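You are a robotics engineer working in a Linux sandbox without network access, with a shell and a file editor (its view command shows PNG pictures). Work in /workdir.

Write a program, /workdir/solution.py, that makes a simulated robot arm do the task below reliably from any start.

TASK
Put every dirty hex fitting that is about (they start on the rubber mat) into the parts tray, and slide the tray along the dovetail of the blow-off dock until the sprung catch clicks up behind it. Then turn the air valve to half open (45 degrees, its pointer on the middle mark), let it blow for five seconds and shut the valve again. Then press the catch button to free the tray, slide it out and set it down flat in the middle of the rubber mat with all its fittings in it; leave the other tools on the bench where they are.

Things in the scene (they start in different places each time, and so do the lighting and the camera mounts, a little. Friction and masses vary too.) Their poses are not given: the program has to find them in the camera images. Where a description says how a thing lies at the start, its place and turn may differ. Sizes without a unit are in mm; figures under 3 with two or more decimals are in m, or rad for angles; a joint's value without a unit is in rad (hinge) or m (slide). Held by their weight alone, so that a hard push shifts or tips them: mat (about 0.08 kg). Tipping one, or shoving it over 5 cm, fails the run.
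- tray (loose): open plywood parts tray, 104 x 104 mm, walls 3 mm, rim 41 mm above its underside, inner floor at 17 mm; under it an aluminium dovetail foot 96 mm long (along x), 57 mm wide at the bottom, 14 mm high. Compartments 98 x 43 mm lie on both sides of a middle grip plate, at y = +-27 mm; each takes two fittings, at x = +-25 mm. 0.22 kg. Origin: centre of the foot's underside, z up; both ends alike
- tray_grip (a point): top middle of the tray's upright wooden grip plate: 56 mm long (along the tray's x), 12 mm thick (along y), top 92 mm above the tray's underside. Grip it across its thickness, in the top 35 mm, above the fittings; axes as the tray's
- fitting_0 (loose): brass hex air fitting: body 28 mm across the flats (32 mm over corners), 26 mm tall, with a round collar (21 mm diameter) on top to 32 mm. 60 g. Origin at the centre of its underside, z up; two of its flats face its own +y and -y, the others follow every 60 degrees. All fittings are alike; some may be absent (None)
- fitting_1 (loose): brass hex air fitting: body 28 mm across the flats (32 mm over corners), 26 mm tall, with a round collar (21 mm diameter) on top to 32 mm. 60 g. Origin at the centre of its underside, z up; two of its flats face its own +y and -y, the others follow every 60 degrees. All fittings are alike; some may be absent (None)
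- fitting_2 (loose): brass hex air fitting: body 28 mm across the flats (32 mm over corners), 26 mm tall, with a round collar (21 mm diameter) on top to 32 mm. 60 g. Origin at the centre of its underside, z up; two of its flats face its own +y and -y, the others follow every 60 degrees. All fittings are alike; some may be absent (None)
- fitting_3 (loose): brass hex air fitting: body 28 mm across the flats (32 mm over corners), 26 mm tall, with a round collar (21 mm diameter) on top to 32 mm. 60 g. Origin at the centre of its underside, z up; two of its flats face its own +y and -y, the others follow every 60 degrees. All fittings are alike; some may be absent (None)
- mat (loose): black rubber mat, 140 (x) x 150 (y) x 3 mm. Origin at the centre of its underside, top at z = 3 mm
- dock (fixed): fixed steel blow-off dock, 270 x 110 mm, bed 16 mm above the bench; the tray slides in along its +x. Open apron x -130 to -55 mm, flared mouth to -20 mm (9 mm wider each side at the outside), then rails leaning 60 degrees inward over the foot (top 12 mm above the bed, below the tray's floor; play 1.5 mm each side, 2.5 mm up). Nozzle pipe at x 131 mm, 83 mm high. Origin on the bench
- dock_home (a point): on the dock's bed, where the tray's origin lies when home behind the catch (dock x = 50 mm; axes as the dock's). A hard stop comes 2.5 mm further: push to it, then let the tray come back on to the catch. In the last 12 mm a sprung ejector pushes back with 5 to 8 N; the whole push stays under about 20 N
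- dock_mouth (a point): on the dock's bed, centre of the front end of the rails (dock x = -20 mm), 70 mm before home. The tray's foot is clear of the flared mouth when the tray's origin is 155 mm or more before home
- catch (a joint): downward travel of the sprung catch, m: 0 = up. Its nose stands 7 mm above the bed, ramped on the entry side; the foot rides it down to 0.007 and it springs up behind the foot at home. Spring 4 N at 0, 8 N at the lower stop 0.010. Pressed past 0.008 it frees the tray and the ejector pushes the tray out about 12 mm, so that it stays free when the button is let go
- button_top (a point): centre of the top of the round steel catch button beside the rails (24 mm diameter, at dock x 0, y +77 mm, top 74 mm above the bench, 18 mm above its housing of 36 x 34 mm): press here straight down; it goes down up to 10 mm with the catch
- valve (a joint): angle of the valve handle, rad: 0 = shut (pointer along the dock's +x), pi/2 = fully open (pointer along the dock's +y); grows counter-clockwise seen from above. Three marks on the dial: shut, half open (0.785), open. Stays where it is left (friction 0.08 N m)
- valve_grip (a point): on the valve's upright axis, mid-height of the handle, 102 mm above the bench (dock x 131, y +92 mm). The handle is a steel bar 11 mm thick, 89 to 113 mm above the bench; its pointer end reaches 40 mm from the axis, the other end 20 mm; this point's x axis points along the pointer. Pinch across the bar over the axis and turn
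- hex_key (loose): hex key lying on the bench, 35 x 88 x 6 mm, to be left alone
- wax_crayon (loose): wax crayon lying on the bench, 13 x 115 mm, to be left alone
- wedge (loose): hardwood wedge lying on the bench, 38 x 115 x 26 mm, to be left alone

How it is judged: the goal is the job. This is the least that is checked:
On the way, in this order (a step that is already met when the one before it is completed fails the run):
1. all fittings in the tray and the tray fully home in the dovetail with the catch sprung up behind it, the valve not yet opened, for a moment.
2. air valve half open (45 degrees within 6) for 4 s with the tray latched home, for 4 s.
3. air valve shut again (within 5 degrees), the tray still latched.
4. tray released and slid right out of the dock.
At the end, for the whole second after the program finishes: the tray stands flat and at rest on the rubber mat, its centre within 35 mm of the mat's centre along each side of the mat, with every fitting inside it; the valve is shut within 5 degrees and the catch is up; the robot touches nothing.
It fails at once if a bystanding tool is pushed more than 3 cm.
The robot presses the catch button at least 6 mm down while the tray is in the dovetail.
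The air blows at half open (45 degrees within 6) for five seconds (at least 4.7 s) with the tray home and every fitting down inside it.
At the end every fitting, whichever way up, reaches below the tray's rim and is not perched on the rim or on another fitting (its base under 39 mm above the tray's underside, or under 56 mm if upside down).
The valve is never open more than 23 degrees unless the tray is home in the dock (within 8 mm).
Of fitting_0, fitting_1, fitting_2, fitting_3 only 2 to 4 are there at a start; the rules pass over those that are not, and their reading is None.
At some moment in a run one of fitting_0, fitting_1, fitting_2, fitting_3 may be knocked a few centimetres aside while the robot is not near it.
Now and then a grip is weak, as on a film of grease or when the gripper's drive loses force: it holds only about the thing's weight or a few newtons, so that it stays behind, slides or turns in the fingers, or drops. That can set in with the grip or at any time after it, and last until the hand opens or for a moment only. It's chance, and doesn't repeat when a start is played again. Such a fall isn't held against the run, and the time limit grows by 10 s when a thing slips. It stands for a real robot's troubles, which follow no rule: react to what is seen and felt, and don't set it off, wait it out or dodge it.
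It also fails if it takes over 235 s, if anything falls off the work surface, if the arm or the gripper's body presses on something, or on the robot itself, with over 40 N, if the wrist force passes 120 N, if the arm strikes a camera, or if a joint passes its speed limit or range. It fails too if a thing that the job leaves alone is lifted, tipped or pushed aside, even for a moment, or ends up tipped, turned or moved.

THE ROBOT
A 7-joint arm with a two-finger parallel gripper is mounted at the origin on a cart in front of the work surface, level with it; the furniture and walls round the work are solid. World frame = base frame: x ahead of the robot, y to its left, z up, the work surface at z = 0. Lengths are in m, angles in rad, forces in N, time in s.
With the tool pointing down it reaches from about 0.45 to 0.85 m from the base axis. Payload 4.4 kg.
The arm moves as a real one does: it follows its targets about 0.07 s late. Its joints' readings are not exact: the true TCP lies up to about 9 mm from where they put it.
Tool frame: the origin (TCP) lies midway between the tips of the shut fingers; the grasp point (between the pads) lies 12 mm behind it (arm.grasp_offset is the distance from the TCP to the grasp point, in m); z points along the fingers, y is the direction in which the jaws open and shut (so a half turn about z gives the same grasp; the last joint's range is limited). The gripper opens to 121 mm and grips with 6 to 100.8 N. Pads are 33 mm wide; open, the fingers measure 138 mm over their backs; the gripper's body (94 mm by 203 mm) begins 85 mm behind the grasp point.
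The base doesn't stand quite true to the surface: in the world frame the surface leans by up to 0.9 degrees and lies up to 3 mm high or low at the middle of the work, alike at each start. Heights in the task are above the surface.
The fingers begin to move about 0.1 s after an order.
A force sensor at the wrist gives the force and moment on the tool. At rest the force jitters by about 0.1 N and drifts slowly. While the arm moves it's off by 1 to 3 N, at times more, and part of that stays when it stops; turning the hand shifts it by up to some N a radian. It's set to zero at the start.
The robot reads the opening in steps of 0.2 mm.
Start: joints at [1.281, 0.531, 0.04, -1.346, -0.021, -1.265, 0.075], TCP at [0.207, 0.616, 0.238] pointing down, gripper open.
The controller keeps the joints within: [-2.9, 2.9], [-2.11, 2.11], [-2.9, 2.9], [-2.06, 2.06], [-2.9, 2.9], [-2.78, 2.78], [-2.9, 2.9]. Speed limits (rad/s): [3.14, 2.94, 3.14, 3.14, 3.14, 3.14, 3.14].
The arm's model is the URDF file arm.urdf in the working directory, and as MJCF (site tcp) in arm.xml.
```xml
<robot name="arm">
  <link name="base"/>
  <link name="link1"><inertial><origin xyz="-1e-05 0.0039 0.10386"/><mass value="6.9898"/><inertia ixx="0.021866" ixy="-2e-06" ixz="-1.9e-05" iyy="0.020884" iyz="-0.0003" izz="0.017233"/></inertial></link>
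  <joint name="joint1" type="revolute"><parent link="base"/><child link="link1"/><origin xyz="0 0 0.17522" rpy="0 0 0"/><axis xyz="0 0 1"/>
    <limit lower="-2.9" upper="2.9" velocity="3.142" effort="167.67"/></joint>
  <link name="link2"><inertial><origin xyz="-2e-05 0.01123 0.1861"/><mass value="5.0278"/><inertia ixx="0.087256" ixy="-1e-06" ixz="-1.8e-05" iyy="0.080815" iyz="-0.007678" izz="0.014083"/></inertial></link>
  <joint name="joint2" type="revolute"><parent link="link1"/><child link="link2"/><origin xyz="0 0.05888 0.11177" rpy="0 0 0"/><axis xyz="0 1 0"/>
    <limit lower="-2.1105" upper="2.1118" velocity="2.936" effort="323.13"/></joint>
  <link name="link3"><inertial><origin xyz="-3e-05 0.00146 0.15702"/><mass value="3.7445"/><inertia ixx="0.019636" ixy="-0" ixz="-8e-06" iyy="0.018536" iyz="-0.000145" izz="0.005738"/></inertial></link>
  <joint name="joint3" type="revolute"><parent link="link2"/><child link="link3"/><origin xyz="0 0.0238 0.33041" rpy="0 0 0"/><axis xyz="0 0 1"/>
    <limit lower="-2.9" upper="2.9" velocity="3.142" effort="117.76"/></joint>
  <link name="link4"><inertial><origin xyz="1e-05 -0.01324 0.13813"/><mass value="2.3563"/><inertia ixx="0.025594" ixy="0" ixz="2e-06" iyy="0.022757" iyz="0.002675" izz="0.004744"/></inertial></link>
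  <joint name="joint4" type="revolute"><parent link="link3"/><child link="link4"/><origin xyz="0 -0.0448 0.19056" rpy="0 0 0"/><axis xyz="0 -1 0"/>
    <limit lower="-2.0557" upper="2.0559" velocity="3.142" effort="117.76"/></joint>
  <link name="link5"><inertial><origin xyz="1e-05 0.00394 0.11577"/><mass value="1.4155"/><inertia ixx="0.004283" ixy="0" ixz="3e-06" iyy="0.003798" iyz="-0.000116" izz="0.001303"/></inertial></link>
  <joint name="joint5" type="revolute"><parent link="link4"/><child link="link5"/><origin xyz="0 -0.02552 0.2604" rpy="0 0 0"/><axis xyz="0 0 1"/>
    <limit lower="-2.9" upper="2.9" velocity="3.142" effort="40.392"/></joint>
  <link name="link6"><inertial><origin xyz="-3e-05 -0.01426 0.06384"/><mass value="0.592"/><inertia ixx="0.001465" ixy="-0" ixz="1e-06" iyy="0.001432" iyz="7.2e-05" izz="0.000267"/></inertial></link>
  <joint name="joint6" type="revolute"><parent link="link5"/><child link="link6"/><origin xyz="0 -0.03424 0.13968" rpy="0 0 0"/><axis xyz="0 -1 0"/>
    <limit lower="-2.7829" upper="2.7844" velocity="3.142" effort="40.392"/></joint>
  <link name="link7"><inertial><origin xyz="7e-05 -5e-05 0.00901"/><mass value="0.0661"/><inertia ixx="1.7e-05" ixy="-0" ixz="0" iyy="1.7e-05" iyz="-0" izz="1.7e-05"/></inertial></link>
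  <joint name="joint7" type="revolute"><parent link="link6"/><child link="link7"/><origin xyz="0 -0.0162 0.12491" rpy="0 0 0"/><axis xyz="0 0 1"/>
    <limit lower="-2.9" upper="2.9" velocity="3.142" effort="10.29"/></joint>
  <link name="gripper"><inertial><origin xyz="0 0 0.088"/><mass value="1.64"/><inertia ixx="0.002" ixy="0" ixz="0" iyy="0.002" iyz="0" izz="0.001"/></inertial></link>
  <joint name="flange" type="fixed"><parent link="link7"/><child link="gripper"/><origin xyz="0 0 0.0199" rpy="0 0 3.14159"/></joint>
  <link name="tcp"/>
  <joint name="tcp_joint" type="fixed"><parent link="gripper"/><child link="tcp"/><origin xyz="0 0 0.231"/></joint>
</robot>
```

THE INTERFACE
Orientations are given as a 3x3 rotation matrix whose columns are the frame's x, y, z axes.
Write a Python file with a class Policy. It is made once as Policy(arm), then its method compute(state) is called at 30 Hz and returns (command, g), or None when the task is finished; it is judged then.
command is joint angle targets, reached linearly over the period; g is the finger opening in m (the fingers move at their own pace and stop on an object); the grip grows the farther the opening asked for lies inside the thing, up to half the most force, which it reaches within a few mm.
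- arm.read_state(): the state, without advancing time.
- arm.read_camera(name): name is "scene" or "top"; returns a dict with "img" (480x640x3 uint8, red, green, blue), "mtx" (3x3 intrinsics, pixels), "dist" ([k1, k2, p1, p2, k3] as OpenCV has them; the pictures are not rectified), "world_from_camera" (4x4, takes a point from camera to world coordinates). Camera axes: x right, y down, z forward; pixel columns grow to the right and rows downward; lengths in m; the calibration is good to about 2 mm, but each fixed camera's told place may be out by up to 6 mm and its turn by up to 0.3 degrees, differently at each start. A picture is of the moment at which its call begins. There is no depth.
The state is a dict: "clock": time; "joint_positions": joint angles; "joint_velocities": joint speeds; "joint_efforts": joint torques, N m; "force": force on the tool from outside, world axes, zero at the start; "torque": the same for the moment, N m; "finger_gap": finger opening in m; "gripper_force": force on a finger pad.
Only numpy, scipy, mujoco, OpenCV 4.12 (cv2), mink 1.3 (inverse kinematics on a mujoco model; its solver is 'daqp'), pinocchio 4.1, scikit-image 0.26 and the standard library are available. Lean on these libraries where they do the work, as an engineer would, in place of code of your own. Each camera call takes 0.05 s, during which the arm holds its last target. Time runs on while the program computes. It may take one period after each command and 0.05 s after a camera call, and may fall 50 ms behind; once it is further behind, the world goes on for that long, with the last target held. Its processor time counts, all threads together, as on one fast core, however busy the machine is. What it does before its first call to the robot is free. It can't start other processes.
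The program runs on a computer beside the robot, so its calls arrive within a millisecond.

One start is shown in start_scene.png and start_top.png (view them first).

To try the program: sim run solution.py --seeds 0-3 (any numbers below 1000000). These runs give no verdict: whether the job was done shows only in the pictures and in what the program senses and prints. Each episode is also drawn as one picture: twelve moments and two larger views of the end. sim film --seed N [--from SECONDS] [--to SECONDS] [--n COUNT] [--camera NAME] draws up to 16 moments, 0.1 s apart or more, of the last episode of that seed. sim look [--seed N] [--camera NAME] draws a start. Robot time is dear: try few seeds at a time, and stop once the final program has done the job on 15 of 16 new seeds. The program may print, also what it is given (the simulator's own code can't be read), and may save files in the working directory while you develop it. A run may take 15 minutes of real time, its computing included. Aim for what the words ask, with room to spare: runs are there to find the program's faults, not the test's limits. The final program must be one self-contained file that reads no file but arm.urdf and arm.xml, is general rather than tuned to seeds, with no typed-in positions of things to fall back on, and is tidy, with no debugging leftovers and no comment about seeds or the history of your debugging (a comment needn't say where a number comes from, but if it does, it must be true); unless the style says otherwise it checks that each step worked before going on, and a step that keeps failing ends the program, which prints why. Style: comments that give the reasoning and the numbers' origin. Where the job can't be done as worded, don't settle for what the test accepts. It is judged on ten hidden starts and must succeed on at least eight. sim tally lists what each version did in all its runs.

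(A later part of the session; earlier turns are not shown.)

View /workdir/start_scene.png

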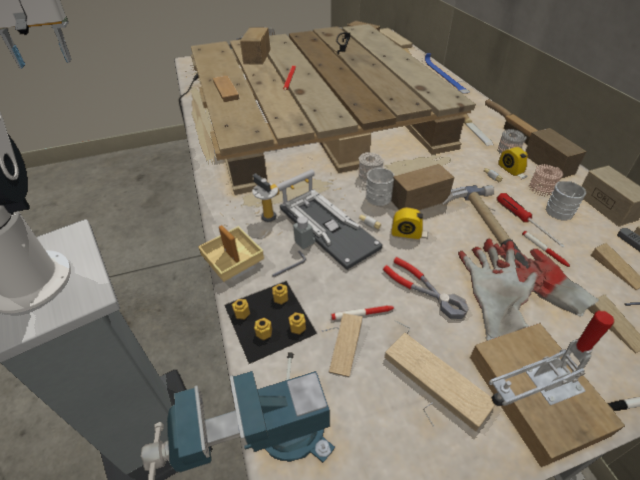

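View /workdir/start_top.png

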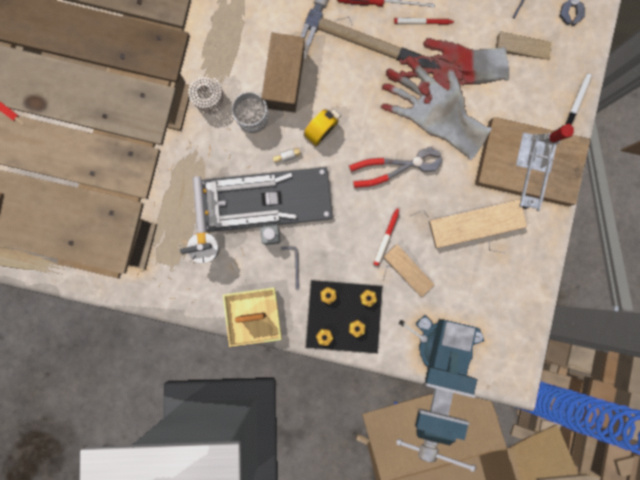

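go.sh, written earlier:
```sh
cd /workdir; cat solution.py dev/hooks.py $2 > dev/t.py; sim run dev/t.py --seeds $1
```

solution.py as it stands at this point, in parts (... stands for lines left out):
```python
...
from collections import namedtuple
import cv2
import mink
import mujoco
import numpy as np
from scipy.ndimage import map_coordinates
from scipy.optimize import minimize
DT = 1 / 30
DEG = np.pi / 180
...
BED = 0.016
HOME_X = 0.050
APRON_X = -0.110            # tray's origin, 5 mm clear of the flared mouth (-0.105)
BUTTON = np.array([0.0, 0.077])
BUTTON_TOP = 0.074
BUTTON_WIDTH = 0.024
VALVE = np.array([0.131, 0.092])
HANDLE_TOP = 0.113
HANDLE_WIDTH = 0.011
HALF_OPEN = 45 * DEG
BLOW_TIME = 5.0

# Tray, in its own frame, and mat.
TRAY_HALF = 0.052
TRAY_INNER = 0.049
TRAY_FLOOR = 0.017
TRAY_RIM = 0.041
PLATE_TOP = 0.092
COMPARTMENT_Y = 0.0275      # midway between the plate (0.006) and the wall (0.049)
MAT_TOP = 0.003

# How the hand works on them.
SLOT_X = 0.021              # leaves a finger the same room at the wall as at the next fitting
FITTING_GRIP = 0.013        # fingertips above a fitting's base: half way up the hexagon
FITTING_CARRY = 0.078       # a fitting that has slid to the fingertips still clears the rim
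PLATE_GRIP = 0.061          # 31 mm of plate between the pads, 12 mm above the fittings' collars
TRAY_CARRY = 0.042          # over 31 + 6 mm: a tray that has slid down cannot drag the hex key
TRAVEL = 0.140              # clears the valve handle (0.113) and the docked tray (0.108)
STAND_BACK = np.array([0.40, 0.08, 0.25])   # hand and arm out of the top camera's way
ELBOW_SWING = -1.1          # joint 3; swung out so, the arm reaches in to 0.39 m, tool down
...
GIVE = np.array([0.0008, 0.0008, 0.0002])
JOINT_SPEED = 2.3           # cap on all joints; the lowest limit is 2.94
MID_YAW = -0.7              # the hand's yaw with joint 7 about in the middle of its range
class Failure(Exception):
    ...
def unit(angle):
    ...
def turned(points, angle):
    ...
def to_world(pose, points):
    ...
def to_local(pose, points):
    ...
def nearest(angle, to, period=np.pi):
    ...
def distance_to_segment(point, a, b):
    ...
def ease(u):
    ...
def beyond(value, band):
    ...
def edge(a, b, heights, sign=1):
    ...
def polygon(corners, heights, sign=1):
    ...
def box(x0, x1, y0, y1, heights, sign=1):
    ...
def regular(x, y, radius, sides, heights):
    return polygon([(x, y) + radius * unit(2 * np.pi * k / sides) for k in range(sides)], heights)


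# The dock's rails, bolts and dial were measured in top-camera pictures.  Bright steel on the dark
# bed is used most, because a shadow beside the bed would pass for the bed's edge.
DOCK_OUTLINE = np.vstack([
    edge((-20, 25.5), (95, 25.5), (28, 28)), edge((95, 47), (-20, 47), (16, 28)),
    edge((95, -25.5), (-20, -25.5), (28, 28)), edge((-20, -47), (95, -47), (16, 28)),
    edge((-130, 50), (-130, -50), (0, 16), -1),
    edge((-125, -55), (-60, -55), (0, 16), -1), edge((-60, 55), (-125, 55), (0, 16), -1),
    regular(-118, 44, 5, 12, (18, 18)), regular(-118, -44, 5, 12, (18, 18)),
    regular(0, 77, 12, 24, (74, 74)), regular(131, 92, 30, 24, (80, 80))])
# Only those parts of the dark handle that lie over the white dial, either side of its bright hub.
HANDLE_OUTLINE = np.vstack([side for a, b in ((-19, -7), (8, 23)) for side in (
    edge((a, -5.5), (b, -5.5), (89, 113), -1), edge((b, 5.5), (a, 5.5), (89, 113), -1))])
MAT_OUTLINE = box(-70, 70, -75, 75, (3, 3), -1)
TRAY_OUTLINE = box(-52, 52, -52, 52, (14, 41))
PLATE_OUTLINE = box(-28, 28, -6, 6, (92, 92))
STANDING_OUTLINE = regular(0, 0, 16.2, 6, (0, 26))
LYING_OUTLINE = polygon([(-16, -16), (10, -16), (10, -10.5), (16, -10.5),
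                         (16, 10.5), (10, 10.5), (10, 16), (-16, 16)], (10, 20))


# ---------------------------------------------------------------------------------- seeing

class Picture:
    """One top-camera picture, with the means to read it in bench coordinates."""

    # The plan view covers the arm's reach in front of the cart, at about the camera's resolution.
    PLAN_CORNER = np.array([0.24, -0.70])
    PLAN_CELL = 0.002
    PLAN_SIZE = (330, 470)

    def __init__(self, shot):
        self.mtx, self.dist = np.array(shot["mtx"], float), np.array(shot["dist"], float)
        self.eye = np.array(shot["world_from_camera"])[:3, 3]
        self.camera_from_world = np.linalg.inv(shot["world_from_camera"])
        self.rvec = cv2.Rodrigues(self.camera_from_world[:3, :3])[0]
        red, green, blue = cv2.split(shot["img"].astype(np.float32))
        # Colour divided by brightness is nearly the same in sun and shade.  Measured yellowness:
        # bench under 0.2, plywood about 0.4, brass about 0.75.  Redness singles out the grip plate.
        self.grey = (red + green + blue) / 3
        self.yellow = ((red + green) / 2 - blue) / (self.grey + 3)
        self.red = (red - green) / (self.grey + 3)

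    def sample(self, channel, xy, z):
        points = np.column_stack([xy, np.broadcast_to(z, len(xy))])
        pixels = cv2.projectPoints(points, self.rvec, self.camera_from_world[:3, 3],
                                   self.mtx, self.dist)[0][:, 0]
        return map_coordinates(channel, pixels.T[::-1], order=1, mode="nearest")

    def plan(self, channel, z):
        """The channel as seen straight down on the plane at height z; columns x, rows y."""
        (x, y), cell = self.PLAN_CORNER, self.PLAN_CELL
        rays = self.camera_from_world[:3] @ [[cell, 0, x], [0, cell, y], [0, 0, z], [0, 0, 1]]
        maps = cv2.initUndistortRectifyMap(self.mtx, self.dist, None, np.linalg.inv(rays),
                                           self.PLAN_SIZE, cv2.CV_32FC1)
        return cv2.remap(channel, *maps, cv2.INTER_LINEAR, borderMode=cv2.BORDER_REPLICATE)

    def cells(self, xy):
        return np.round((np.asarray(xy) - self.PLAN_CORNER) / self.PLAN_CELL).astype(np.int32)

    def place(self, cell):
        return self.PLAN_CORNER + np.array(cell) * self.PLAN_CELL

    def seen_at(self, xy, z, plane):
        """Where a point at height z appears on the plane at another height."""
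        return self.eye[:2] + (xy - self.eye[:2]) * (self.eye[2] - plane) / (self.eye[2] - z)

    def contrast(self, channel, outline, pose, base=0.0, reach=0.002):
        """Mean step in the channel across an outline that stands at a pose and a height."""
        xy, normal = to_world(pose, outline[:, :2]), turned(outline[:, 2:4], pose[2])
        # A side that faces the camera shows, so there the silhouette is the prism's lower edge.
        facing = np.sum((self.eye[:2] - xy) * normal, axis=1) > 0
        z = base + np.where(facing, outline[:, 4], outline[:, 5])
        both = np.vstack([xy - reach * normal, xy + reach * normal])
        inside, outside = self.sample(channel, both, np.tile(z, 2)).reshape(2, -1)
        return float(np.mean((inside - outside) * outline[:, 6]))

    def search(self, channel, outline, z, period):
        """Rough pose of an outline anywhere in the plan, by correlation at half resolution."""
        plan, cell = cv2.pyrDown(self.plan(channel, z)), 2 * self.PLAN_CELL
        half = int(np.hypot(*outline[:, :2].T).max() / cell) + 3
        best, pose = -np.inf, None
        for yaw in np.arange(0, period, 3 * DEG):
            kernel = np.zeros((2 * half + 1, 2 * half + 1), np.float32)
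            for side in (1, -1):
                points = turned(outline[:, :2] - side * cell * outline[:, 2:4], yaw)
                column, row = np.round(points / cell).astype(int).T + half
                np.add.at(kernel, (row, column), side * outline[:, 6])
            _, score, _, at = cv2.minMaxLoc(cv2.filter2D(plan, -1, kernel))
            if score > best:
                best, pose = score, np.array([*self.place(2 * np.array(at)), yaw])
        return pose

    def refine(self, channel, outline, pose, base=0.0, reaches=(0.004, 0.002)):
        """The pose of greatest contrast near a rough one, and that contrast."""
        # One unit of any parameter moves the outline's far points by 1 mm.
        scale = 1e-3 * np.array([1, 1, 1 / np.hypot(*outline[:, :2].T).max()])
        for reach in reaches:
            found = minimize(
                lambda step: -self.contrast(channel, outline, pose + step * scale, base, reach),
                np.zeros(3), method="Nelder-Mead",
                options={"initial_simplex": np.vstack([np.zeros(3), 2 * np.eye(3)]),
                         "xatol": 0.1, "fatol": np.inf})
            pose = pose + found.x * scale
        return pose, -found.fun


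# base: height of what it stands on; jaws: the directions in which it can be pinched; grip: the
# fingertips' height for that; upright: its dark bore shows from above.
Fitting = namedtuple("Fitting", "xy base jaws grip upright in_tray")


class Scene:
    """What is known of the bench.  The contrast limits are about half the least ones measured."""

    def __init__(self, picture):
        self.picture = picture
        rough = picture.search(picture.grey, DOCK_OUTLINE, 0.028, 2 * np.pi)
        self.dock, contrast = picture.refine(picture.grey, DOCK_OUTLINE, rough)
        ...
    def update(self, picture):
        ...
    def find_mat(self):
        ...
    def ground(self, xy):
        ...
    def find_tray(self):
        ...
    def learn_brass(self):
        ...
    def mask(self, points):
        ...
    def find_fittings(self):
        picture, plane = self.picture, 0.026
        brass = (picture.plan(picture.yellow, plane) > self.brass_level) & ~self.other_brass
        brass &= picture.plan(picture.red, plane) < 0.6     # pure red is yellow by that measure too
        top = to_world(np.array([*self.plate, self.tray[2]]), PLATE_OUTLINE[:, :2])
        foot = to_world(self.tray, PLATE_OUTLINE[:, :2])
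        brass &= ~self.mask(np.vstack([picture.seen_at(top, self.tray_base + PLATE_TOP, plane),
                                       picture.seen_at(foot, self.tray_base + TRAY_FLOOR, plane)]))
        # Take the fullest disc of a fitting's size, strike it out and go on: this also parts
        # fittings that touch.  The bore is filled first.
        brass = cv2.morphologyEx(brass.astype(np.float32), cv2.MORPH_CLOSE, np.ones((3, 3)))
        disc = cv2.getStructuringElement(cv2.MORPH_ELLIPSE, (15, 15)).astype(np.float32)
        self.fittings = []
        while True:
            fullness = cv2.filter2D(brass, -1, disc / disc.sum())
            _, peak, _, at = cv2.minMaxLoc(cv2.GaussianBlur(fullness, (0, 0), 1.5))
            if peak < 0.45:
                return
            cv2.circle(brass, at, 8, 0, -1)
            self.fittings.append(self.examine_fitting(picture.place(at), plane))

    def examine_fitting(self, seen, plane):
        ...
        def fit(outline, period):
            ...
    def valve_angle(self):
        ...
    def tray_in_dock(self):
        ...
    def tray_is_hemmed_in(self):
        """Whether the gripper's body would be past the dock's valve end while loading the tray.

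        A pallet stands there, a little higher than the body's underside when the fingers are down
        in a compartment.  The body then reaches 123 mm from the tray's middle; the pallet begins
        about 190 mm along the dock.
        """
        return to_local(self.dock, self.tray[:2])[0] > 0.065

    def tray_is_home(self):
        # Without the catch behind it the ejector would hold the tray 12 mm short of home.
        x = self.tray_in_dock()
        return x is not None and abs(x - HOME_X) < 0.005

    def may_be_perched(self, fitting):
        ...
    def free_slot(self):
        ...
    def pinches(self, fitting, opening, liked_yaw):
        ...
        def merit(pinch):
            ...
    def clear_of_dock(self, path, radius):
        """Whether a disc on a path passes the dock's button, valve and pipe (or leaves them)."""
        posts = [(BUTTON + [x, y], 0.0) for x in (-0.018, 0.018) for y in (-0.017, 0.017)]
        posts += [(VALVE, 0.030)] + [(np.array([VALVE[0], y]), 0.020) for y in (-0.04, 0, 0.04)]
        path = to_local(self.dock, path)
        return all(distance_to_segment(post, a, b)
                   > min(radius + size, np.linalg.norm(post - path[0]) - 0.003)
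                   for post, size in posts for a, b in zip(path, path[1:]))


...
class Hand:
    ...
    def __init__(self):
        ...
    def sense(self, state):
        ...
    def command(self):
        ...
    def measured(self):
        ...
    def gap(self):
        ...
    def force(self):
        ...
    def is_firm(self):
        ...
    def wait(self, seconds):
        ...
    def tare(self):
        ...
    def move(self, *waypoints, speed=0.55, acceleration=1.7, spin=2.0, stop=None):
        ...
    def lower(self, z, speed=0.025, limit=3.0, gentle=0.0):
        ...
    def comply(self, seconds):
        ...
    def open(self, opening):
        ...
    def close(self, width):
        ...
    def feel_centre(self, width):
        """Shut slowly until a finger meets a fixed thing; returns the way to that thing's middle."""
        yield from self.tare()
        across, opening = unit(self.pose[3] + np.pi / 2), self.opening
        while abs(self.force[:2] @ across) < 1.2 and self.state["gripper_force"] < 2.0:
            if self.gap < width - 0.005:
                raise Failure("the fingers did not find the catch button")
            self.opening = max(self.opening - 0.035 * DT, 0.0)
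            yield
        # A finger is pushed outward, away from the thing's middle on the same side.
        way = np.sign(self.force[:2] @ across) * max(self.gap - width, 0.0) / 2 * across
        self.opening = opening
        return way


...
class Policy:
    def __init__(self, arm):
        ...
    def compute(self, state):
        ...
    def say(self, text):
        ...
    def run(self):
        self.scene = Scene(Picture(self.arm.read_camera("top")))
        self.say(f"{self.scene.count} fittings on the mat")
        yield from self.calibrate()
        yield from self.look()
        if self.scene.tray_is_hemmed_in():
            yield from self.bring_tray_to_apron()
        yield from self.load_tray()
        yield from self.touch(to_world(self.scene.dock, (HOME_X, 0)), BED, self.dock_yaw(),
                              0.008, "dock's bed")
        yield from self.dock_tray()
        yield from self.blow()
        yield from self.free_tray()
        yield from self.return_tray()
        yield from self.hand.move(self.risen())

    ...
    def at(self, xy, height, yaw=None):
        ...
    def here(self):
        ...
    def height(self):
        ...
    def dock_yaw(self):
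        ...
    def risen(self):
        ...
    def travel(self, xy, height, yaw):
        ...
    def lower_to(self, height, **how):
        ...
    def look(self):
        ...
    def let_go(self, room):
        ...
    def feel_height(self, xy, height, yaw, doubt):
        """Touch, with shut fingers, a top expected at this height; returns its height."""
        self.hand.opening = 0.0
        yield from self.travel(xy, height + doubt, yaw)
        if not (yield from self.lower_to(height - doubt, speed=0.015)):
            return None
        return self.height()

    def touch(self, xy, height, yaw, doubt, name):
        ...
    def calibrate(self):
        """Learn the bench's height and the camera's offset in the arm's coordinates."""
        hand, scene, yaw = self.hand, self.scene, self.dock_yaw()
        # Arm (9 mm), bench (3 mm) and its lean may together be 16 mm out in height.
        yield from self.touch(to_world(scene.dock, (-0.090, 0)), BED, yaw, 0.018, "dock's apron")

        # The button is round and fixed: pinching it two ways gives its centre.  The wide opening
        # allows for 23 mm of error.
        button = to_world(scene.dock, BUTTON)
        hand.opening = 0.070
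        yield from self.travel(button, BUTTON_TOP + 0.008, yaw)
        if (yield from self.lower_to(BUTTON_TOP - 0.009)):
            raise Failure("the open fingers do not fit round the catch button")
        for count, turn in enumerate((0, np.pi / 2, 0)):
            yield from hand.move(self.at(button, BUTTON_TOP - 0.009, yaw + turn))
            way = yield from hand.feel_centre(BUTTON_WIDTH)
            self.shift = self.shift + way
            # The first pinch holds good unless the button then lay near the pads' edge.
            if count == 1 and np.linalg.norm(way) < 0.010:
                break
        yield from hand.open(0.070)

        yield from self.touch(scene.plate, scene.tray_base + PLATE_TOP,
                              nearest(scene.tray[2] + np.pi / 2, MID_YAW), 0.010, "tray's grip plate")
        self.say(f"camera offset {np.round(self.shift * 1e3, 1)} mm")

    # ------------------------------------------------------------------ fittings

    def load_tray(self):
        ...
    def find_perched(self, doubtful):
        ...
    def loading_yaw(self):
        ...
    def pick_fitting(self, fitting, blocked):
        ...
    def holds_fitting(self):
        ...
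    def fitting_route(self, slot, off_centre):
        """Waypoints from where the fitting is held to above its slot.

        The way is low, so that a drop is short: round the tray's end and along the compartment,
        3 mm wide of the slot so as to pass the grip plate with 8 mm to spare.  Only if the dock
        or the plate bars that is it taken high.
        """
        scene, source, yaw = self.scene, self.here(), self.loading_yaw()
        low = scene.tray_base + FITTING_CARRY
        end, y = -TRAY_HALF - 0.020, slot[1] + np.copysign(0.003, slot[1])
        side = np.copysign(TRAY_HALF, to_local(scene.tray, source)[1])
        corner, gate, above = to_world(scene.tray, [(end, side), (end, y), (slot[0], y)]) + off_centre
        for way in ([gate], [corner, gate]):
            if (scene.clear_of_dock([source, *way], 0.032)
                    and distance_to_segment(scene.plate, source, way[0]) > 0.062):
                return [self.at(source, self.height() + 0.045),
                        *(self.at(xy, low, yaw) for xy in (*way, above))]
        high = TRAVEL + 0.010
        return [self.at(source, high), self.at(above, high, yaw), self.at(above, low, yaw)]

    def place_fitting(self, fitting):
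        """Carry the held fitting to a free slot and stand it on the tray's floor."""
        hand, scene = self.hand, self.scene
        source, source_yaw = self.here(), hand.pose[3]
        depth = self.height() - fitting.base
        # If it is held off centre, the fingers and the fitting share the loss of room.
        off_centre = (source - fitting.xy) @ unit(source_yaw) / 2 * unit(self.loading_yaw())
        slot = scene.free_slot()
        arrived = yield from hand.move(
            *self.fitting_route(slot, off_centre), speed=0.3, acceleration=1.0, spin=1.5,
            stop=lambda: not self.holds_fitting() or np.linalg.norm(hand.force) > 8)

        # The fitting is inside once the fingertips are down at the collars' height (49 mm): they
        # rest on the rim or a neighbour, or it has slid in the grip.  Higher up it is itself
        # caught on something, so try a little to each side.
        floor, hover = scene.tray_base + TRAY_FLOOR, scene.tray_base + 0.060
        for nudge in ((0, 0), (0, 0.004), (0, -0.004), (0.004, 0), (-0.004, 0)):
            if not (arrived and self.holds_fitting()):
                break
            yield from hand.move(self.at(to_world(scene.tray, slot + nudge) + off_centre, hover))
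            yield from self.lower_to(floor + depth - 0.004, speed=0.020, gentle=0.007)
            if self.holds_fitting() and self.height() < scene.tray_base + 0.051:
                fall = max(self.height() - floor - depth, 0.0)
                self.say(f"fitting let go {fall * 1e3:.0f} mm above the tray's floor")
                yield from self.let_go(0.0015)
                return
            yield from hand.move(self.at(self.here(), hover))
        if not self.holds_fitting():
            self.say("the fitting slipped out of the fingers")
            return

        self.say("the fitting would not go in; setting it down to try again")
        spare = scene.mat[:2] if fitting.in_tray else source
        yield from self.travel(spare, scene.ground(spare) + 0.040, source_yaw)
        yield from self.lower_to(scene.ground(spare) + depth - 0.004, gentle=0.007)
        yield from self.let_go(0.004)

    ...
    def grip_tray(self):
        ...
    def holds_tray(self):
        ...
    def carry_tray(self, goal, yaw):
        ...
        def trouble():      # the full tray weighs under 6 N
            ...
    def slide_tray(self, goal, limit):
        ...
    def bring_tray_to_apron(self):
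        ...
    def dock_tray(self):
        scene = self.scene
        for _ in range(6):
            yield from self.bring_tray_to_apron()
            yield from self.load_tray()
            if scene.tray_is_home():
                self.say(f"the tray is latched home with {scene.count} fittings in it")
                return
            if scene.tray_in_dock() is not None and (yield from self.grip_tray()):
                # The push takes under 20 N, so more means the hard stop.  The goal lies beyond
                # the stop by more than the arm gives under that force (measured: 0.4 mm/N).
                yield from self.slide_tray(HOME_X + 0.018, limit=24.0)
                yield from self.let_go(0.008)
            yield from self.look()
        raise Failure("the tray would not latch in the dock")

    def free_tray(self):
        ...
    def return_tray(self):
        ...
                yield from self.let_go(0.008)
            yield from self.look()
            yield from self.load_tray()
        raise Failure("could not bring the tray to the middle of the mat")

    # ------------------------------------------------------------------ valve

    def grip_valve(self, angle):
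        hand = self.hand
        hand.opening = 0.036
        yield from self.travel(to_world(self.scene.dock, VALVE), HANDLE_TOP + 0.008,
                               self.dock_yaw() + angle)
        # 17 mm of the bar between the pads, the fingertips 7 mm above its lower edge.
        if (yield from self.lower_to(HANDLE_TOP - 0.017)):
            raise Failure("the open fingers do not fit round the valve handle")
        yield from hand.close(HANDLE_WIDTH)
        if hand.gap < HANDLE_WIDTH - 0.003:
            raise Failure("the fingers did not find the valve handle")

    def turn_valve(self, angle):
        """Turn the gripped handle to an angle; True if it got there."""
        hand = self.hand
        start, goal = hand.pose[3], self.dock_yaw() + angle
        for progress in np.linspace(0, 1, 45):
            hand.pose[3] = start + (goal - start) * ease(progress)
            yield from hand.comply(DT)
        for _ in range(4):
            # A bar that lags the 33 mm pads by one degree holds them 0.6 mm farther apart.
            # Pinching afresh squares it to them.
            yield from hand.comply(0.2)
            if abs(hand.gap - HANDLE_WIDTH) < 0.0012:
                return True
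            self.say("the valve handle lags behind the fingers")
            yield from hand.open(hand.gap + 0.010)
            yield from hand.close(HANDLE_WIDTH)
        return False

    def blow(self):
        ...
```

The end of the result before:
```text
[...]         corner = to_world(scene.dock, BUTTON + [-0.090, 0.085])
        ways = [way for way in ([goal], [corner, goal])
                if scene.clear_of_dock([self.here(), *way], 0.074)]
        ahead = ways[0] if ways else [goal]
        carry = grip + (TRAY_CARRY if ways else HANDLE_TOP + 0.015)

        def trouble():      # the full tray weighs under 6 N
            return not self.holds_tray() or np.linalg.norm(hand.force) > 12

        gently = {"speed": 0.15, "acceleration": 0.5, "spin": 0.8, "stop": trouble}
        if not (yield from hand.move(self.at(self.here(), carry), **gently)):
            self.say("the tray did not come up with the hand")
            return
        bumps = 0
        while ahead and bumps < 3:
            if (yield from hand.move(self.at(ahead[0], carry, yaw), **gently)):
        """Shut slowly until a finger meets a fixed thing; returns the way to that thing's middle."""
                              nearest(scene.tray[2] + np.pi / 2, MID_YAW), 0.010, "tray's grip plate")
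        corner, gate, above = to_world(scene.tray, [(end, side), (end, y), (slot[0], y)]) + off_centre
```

```bash
cd /workdir; python3 - <<'E'
s=open('solution.py').read()
def rep(a,b):
    global s
    assert s.count(a)==1,(s.count(a),a); s=s.replace(a,b)
def between(a,b,new):
    global s
    i=s.index(a); j=s.index(b,i); s=s[:i]+new+s[j:]
rep("np.linalg.norm(post - path[0]) - 0.003)","np.linalg.norm(post - path[0]) - 0.006)")
rep("scene.tray_base + TRAY_FLOOR, scene.tray_base + 0.060","scene.tray_base + TRAY_FLOOR, scene.tray_base + 0.064")
rep('''        # Without the catch behind it the ejector would hold the tray 12 mm short of home.
''','''        # Without the catch behind it the ejector would push the tray 12 mm short of home.  The
        # camera was found good to 1 mm here.
''')
rep("abs(x - HOME_X) < 0.005","x > HOME_X - 0.003")
rep("TRAY_RIM = 0.041\n","")
rep("are about half the least ones measured","are at most half the least ones measured")
rep("plywood about 0.4, brass about 0.75.  Redness singles out the grip plate.","plywood about 0.4, brass 0.6 to 0.75.  Redness picks out the grip plate.")
rep('''the pallet begins
        about 190 mm along the dock.''','''the pallet may
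        begin as soon as about 190 mm along the dock.''')
rep('"""Shut slowly until a finger meets a fixed thing; returns the way to that thing\'s middle."""','"""Shut slowly until a finger meets a fixed thing; returns the way to its middle."""')
rep('''        yield from self.touch(scene.plate, scene.tray_base + PLATE_TOP,
                              nearest(scene.tray[2] + np.pi / 2, MID_YAW), 0.010, "tray's grip plate")''','''        yield from self.touch(scene.plate, scene.tray_base + PLATE_TOP, self.loading_yaw(),
                              0.010, "tray's grip plate")''')
rep('''        corner, gate, above = to_world(scene.tray, [(end, side), (end, y), (slot[0], y)]) + off_centre
''','''        points = [(end, side), (end, y), (slot[0], y)]
        corner, gate, above = to_world(scene.tray, points) + off_centre
''')
rep('''        yield from self.load_tray()
        yield from self.touch(''','''        yield from self.load_tray()
        # A third touch gives the bed's slope, which the slide has to follow.
        yield from self.touch(''')
rep('"""Touch, with shut fingers, a top expected at this height; returns its height."""','"""Feel with shut fingers for a top within `doubt` of a height; returns its own, or None."""')
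rep('''        brass &= picture.plan(picture.red, plane) < 0.6     # pure red is yellow by that measure too''','''        brass &= picture.plan(picture.red, plane) < 0.6     # red paint has a high yellowness too''')
between('''    def grip_valve''','''    def turn_valve''','''    def grip_valve(self, angle):
        hand = self.hand
        for _ in range(3):
            yield from hand.open(0.036)
            yield from self.travel(to_world(self.scene.dock, VALVE), HANDLE_TOP + 0.008,
                                   self.dock_yaw() + angle)
            # 17 mm of the bar between the pads, the fingertips 7 mm above its lower edge.
            if not (yield from self.lower_to(HANDLE_TOP - 0.017)):
                yield from hand.close(HANDLE_WIDTH)
                if abs(hand.gap - HANDLE_WIDTH) < 0.003 and hand.is_firm:
                    return
            self.say("no firm hold of the valve handle")
        raise Failure("the fingers cannot grip the valve handle")

''')
open('solution.py','w').write(s)
import re,ast
names=[n.targets[0].id for n in ast.parse(s).body if isinstance(n,ast.Assign)]+re.findall(r'def (\w+)',s)
print('unused:',[n for n in names if len(re.findall(r'\b'+n+r'\b',s))<2])
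E
awk 'length>100' solution.py; sim run solution.py --seeds 100-107
```

```text
unused: ['compute']
seed 100: ran (139.98 s, 1.97 s of it while the program computed)
  peaks (forces smoothed over 0.04 s; joint_speed as a share of its limit): {'wrist_N': 28.7, 'joint_speed': 0.71}
  printed:
       0.0 s  4 fittings on the mat
      19.5 s  camera offset [ 7.4 10.4] mm
      29.6 s  fitting let go 0 mm above the tray's floor
      41.0 s  fitting let go 0 mm above the tray's floor
      52.3 s  fitting let go 0 mm above the tray's floor
      64.0 s  fitting let go 0 mm above the tray's floor
     138.5 s  stopped: the tray would not latch in the dock
seed 101: ran (165.82 s, 3.04 s of it while the program computed)
  peaks (forces smoothed over 0.04 s; joint_speed as a share of its limit): {'wrist_N': 23.29, 'joint_speed': 0.73}
  printed:
       0.0 s  4 fittings on the mat
      16.4 s  camera offset [3.7 2.1] mm
      22.4 s  no firm hold of the tray's grip plate
      42.8 s  no firm hold of the fitting
      49.7 s  no firm hold of the fitting
      63.0 s  fitting let go 0 mm above the tray's floor
      74.9 s  fitting let go 0 mm above the tray's floor
      87.0 s  fitting let go 0 mm above the tray's floor
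      99.8 s  fitting let go 0 mm above the tray's floor
     119.0 s  the tray is latched home with 4 fittings in it
     124.9 s  valve half open
     133.8 s  valve shut, seen at -0.5 degrees
     139.9 s  button pressed 11 mm; the tray is free
     164.2 s  the tray stands mid-mat with 4 fittings in it
     164.2 s  done
seed 102: ran (134.74 s, 2.64 s of it while the program computed)
  peaks (forces smoothed over 0.04 s; joint_speed as a share of its limit): {'wrist_N': 24.74, 'joint_speed': 0.71}
  printed:
       0.0 s  3 fittings on the mat
      16.4 s  camera offset [-0.9 -0.8] mm
      27.6 s  fitting let go 0 mm above the tray's floor
      38.6 s  fitting let go 0 mm above the tray's floor
      49.7 s  fitting let go 0 mm above the tray's floor
      81.2 s  the tray is latched home with 3 fittings in it
      87.0 s  valve half open
      95.8 s  valve shut, seen at 0.5 degrees
     101.5 s  button pressed 10 mm; the tray is free
     119.2 s  the tray slipped out of the fingers
     133.2 s  the tray stands mid-mat with 3 fittings in it
     133.2 s  done
seed 103: ran (118.22 s, 2.16 s of it while the program computed)
  peaks (forces smoothed over 0.04 s; joint_speed as a share of its limit): {'wrist_N': 23.65, 'joint_speed': 0.63}
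  printed:
       0.0 s  2 fittings on the mat
      15.7 s  camera offset [ 4. -8.] mm
      26.5 s  fitting let go 0 mm above the tray's floor
      39.1 s  fitting let go 0 mm above the tray's floor
      70.9 s  the tray is latched home with 2 fittings in it
      76.8 s  valve half open
      85.7 s  valve shut, seen at 1.0 degrees
      91.7 s  button pressed 10 mm; the tray is free
     116.7 s  the tray stands mid-mat with 2 fittings in it
     116.7 s  done
seed 104: ran (140.57 s, 2.63 s of it while the program computed)
  peaks (forces smoothed over 0.04 s; joint_speed as a share of its limit): {'wrist_N': 22.94, 'joint_speed': 0.63}
  printed:
       0.0 s  4 fittings on the mat
      15.6 s  camera offset [11.5  1.5] mm
      26.1 s  fitting let go 0 mm above the tray's floor
      37.5 s  fitting let go 0 mm above the tray's floor
      49.4 s  fitting let go 0 mm above the tray's floor
      61.4 s  fitting let go 0 mm above the tray's floor
      93.6 s  the tray is latched home with 4 fittings in it
      99.5 s  valve half open
     108.3 s  valve shut, seen at 1.0 degrees
     114.2 s  button pressed 10 mm; the tray is free
     139.0 s  the tray stands mid-mat with 4 fittings in it
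     139.0 s  done
seed 105: ran (128.24 s, 2.29 s of it while the program computed)
  peaks (forces smoothed over 0.04 s; joint_speed as a share of its limit): {'wrist_N': 25.14, 'joint_speed': 0.66}
  printed:
       0.0 s  3 fittings on the mat
      15.9 s  camera offset [-0.9 -6.6] mm
      26.3 s  fitting let go 0 mm above the tray's floor
      37.7 s  fitting let go 0 mm above the tray's floor
      49.4 s  fitting let go 0 mm above the tray's floor
      81.7 s  the tray is latched home with 3 fittings in it
      87.5 s  valve half open
      96.3 s  valve shut, seen at 0.5 degrees
     102.2 s  button pressed 10 mm; the tray is free
     126.6 s  the tray stands mid-mat with 3 fittings in it
     126.6 s  done
seed 106: ran (148.25 s, 2.57 s of it while the program computed)
  peaks (forces smoothed over 0.04 s; joint_speed as a share of its limit): {'wrist_N': 26.59, 'joint_speed': 0.74}
  printed:
       0.0 s  4 fittings on the mat
      15.9 s  camera offset [6.7 5.9] mm
      21.5 s  no firm hold of the fitting
      34.4 s  fitting let go 0 mm above the tray's floor
      45.3 s  fitting let go 5 mm above the tray's floor
      56.9 s  fitting let go 0 mm above the tray's floor
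      68.8 s  fitting let go 0 mm above the tray's floor
     101.3 s  the tray is latched home with 4 fittings in it
     107.2 s  valve half open
     116.1 s  valve shut, seen at 1.5 degrees
     122.3 s  button pressed 11 mm; the tray is free
     146.7 s  the tray stands mid-mat with 4 fittings in it
     146.7 s  done
seed 107: ran (129.38 s, 2.3 s of it while the program computed)
  peaks (forces smoothed over 0.04 s; joint_speed as a share of its limit): {'wrist_N': 24.67, 'joint_speed': 0.7}
  printed:
       0.0 s  3 fittings on the mat
      15.8 s  camera offset [4.  6.2] mm
      26.5 s  fitting let go 0 mm above the tray's floor
      38.4 s  fitting let go 0 mm above the tray's floor
      50.5 s  fitting let go 0 mm above the tray's floor
      82.7 s  the tray is latched home with 3 fittings in it
      88.6 s  valve half open
      97.4 s  valve shut, seen at 0.0 degrees
     103.3 s  button pressed 11 mm; the tray is free
     127.9 s  the tray stands mid-mat with 3 fittings in it
     127.9 s  done
seed 100 drawn, picture: /workdir/pics/film_40_100.png
seed 101 drawn, picture: /workdir/pics/film_40_101.png
seed 102 drawn, picture: /workdir/pics/film_40_102.png
seed 103 drawn, picture: /workdir/pics/film_40_103.png
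seed 104 drawn, picture: /workdir/pics/film_40_104.png
seed 105 drawn, picture: /workdir/pics/film_40_105.png
seed 106 drawn, picture: /workdir/pics/film_40_106.png
seed 107 drawn, picture: /workdir/pics/film_40_107.png
8 run
```

View /workdir/pics/film_40_100.png

```bash
cd /workdir; cat > dev/stop.py <<'E'

_H=Policy
class Policy(_H):
    def look(s):
        yield from super().look()
        if s.hand.state['clock']>99: raise Failure('test over')
E
bash dev/go.sh 100 dev/stop.py
```

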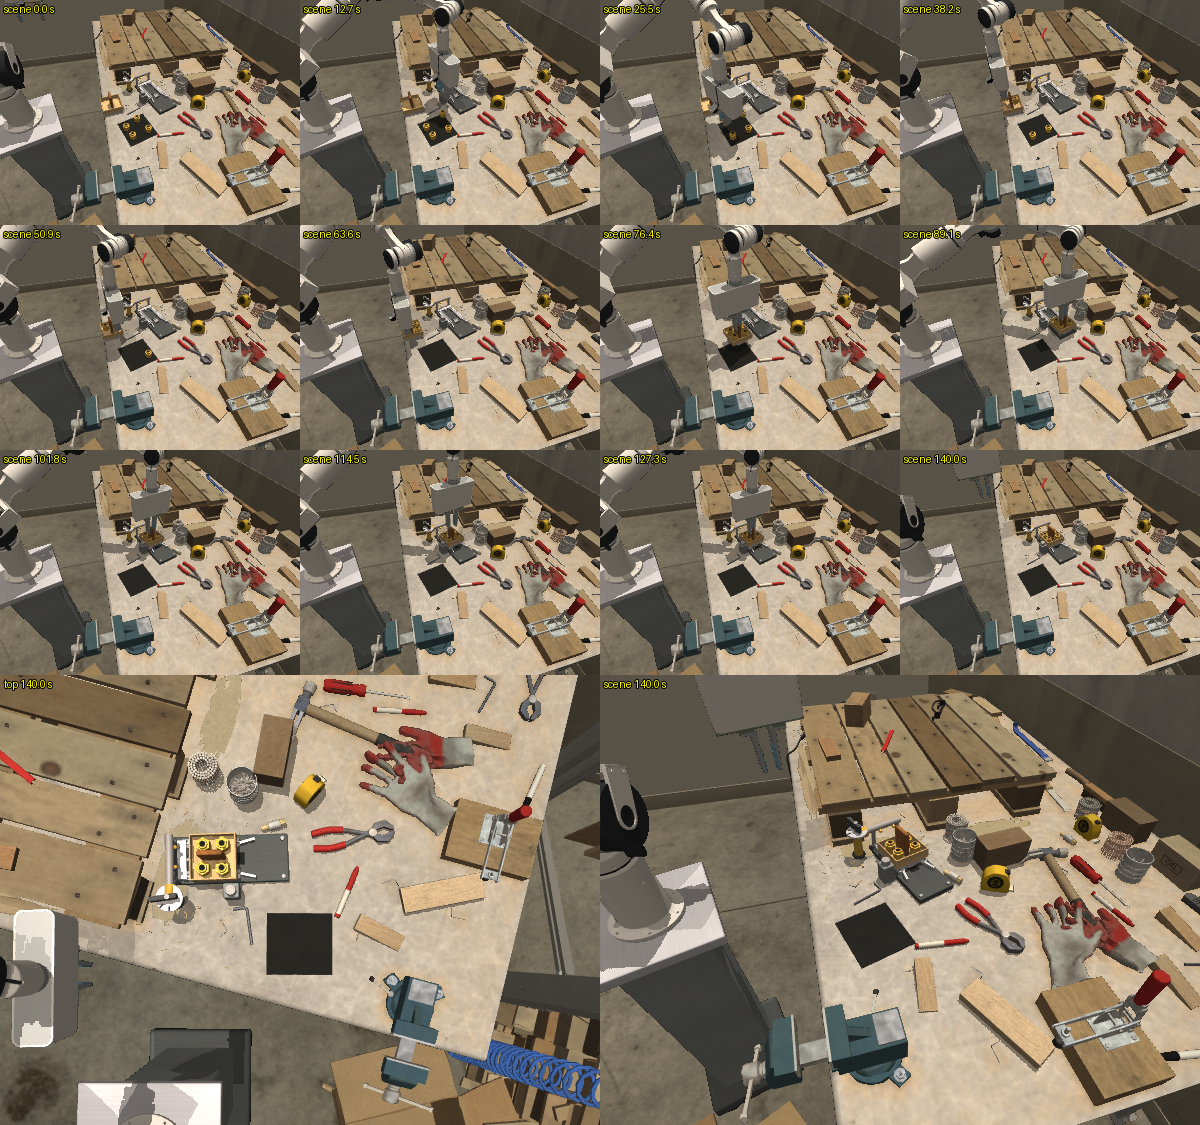

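```text
seed 100: ran (106.06 s, 1.43 s of it while the program computed)
  peaks (forces smoothed over 0.04 s; joint_speed as a share of its limit): {'wrist_N': 23.56, 'joint_speed': 0.74}
  printed:
       0.0 s  4 fittings on the mat
      19.3 s  camera offset [ 7.4 10.4] mm
      20.6 s    look: mat [-48. 197.] tray in dock frame [ 48.5 239.5] yaw -12.5  fittings [([-213.9, -130.4], 'U'), ([-167.9, -35.5], 'U'), ([-226.9, -49.8], 'U'), ([-113.0, -134.3], 'U')]
      29.4 s  fitting let go 0 mm above the tray's floor
      31.6 s    look: mat [-48. 197.] tray in dock frame [ 48.4 239.5] yaw -12.6  fittings [([-213.2, -131.2], 'U'), ([-226.8, -50.6], 'U'), ([19.3, -27.7], 'U'), ([-112.5, -134.6], 'U')]
      40.6 s  fitting let go 0 mm above the tray's floor
      42.7 s    look: mat [-48. 197.] tray in dock frame [ 48.4 239.5] yaw -12.5  fittings [([-213.6, -130.7], 'U'), ([-227.2, -50.3], 'U'), ([20.5, 26.0], 'U'), ([19.5, -27.8], 'U')]
      51.9 s  fitting let go 0 mm above the tray's floor
      54.1 s    look: mat [-48. 197.] tray in dock frame [ 48.4 239.5] yaw -12.6  fittings [([-213.3, -131.1], 'U'), ([20.4, 26.1], 'U'), ([-23.6, -27.7], 'U'), ([19.6, -27.7], 'U')]
      58.7 s  no firm hold of the fitting
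      61.7 s    look: mat [-48. 197.] tray in dock frame [ 48.4 239.5] yaw -12.6  fittings [([20.5, 26.0], 'U'), ([-212.3, -131.2], 'U'), ([-23.6, -27.8], 'U'), ([19.6, -27.8], 'U')]
      71.3 s  fitting let go 0 mm above the tray's floor
      73.5 s    look: mat [-48. 197.] tray in dock frame [ 48.4 239.5] yaw -12.6  fittings [([-22.2, 26.9], 'U'), ([-23.5, -27.9], 'U'), ([20.5, 26.1], 'U'), ([19.4, -27.8], 'U')]
      90.1 s    look: mat [197.  48.] tray in dock frame [-108.9   -0.4] yaw 0.0  fittings [([19.1, 25.2], 'U'), ([-23.3, 26.9], 'U'), ([18.6, -29.3], 'U'), ([-24.6, -28.9], 'U')]
     104.4 s    look: mat [191. 207.] tray in dock frame [49.4 -0.4] yaw 0.1  fittings [([-20.2, 26.7], 'U'), ([23.5, 25.2], 'U'), ([-22.7, -28.8], 'U'), ([21.4, -28.9], 'U')]
     104.4 s  stopped: test over
    log 0.434-0.285 bench [ 0.0088 -0.0179 -0.0075]
seed 100 drawn, picture: /workdir/pics/film_41_100.png
1 run
```

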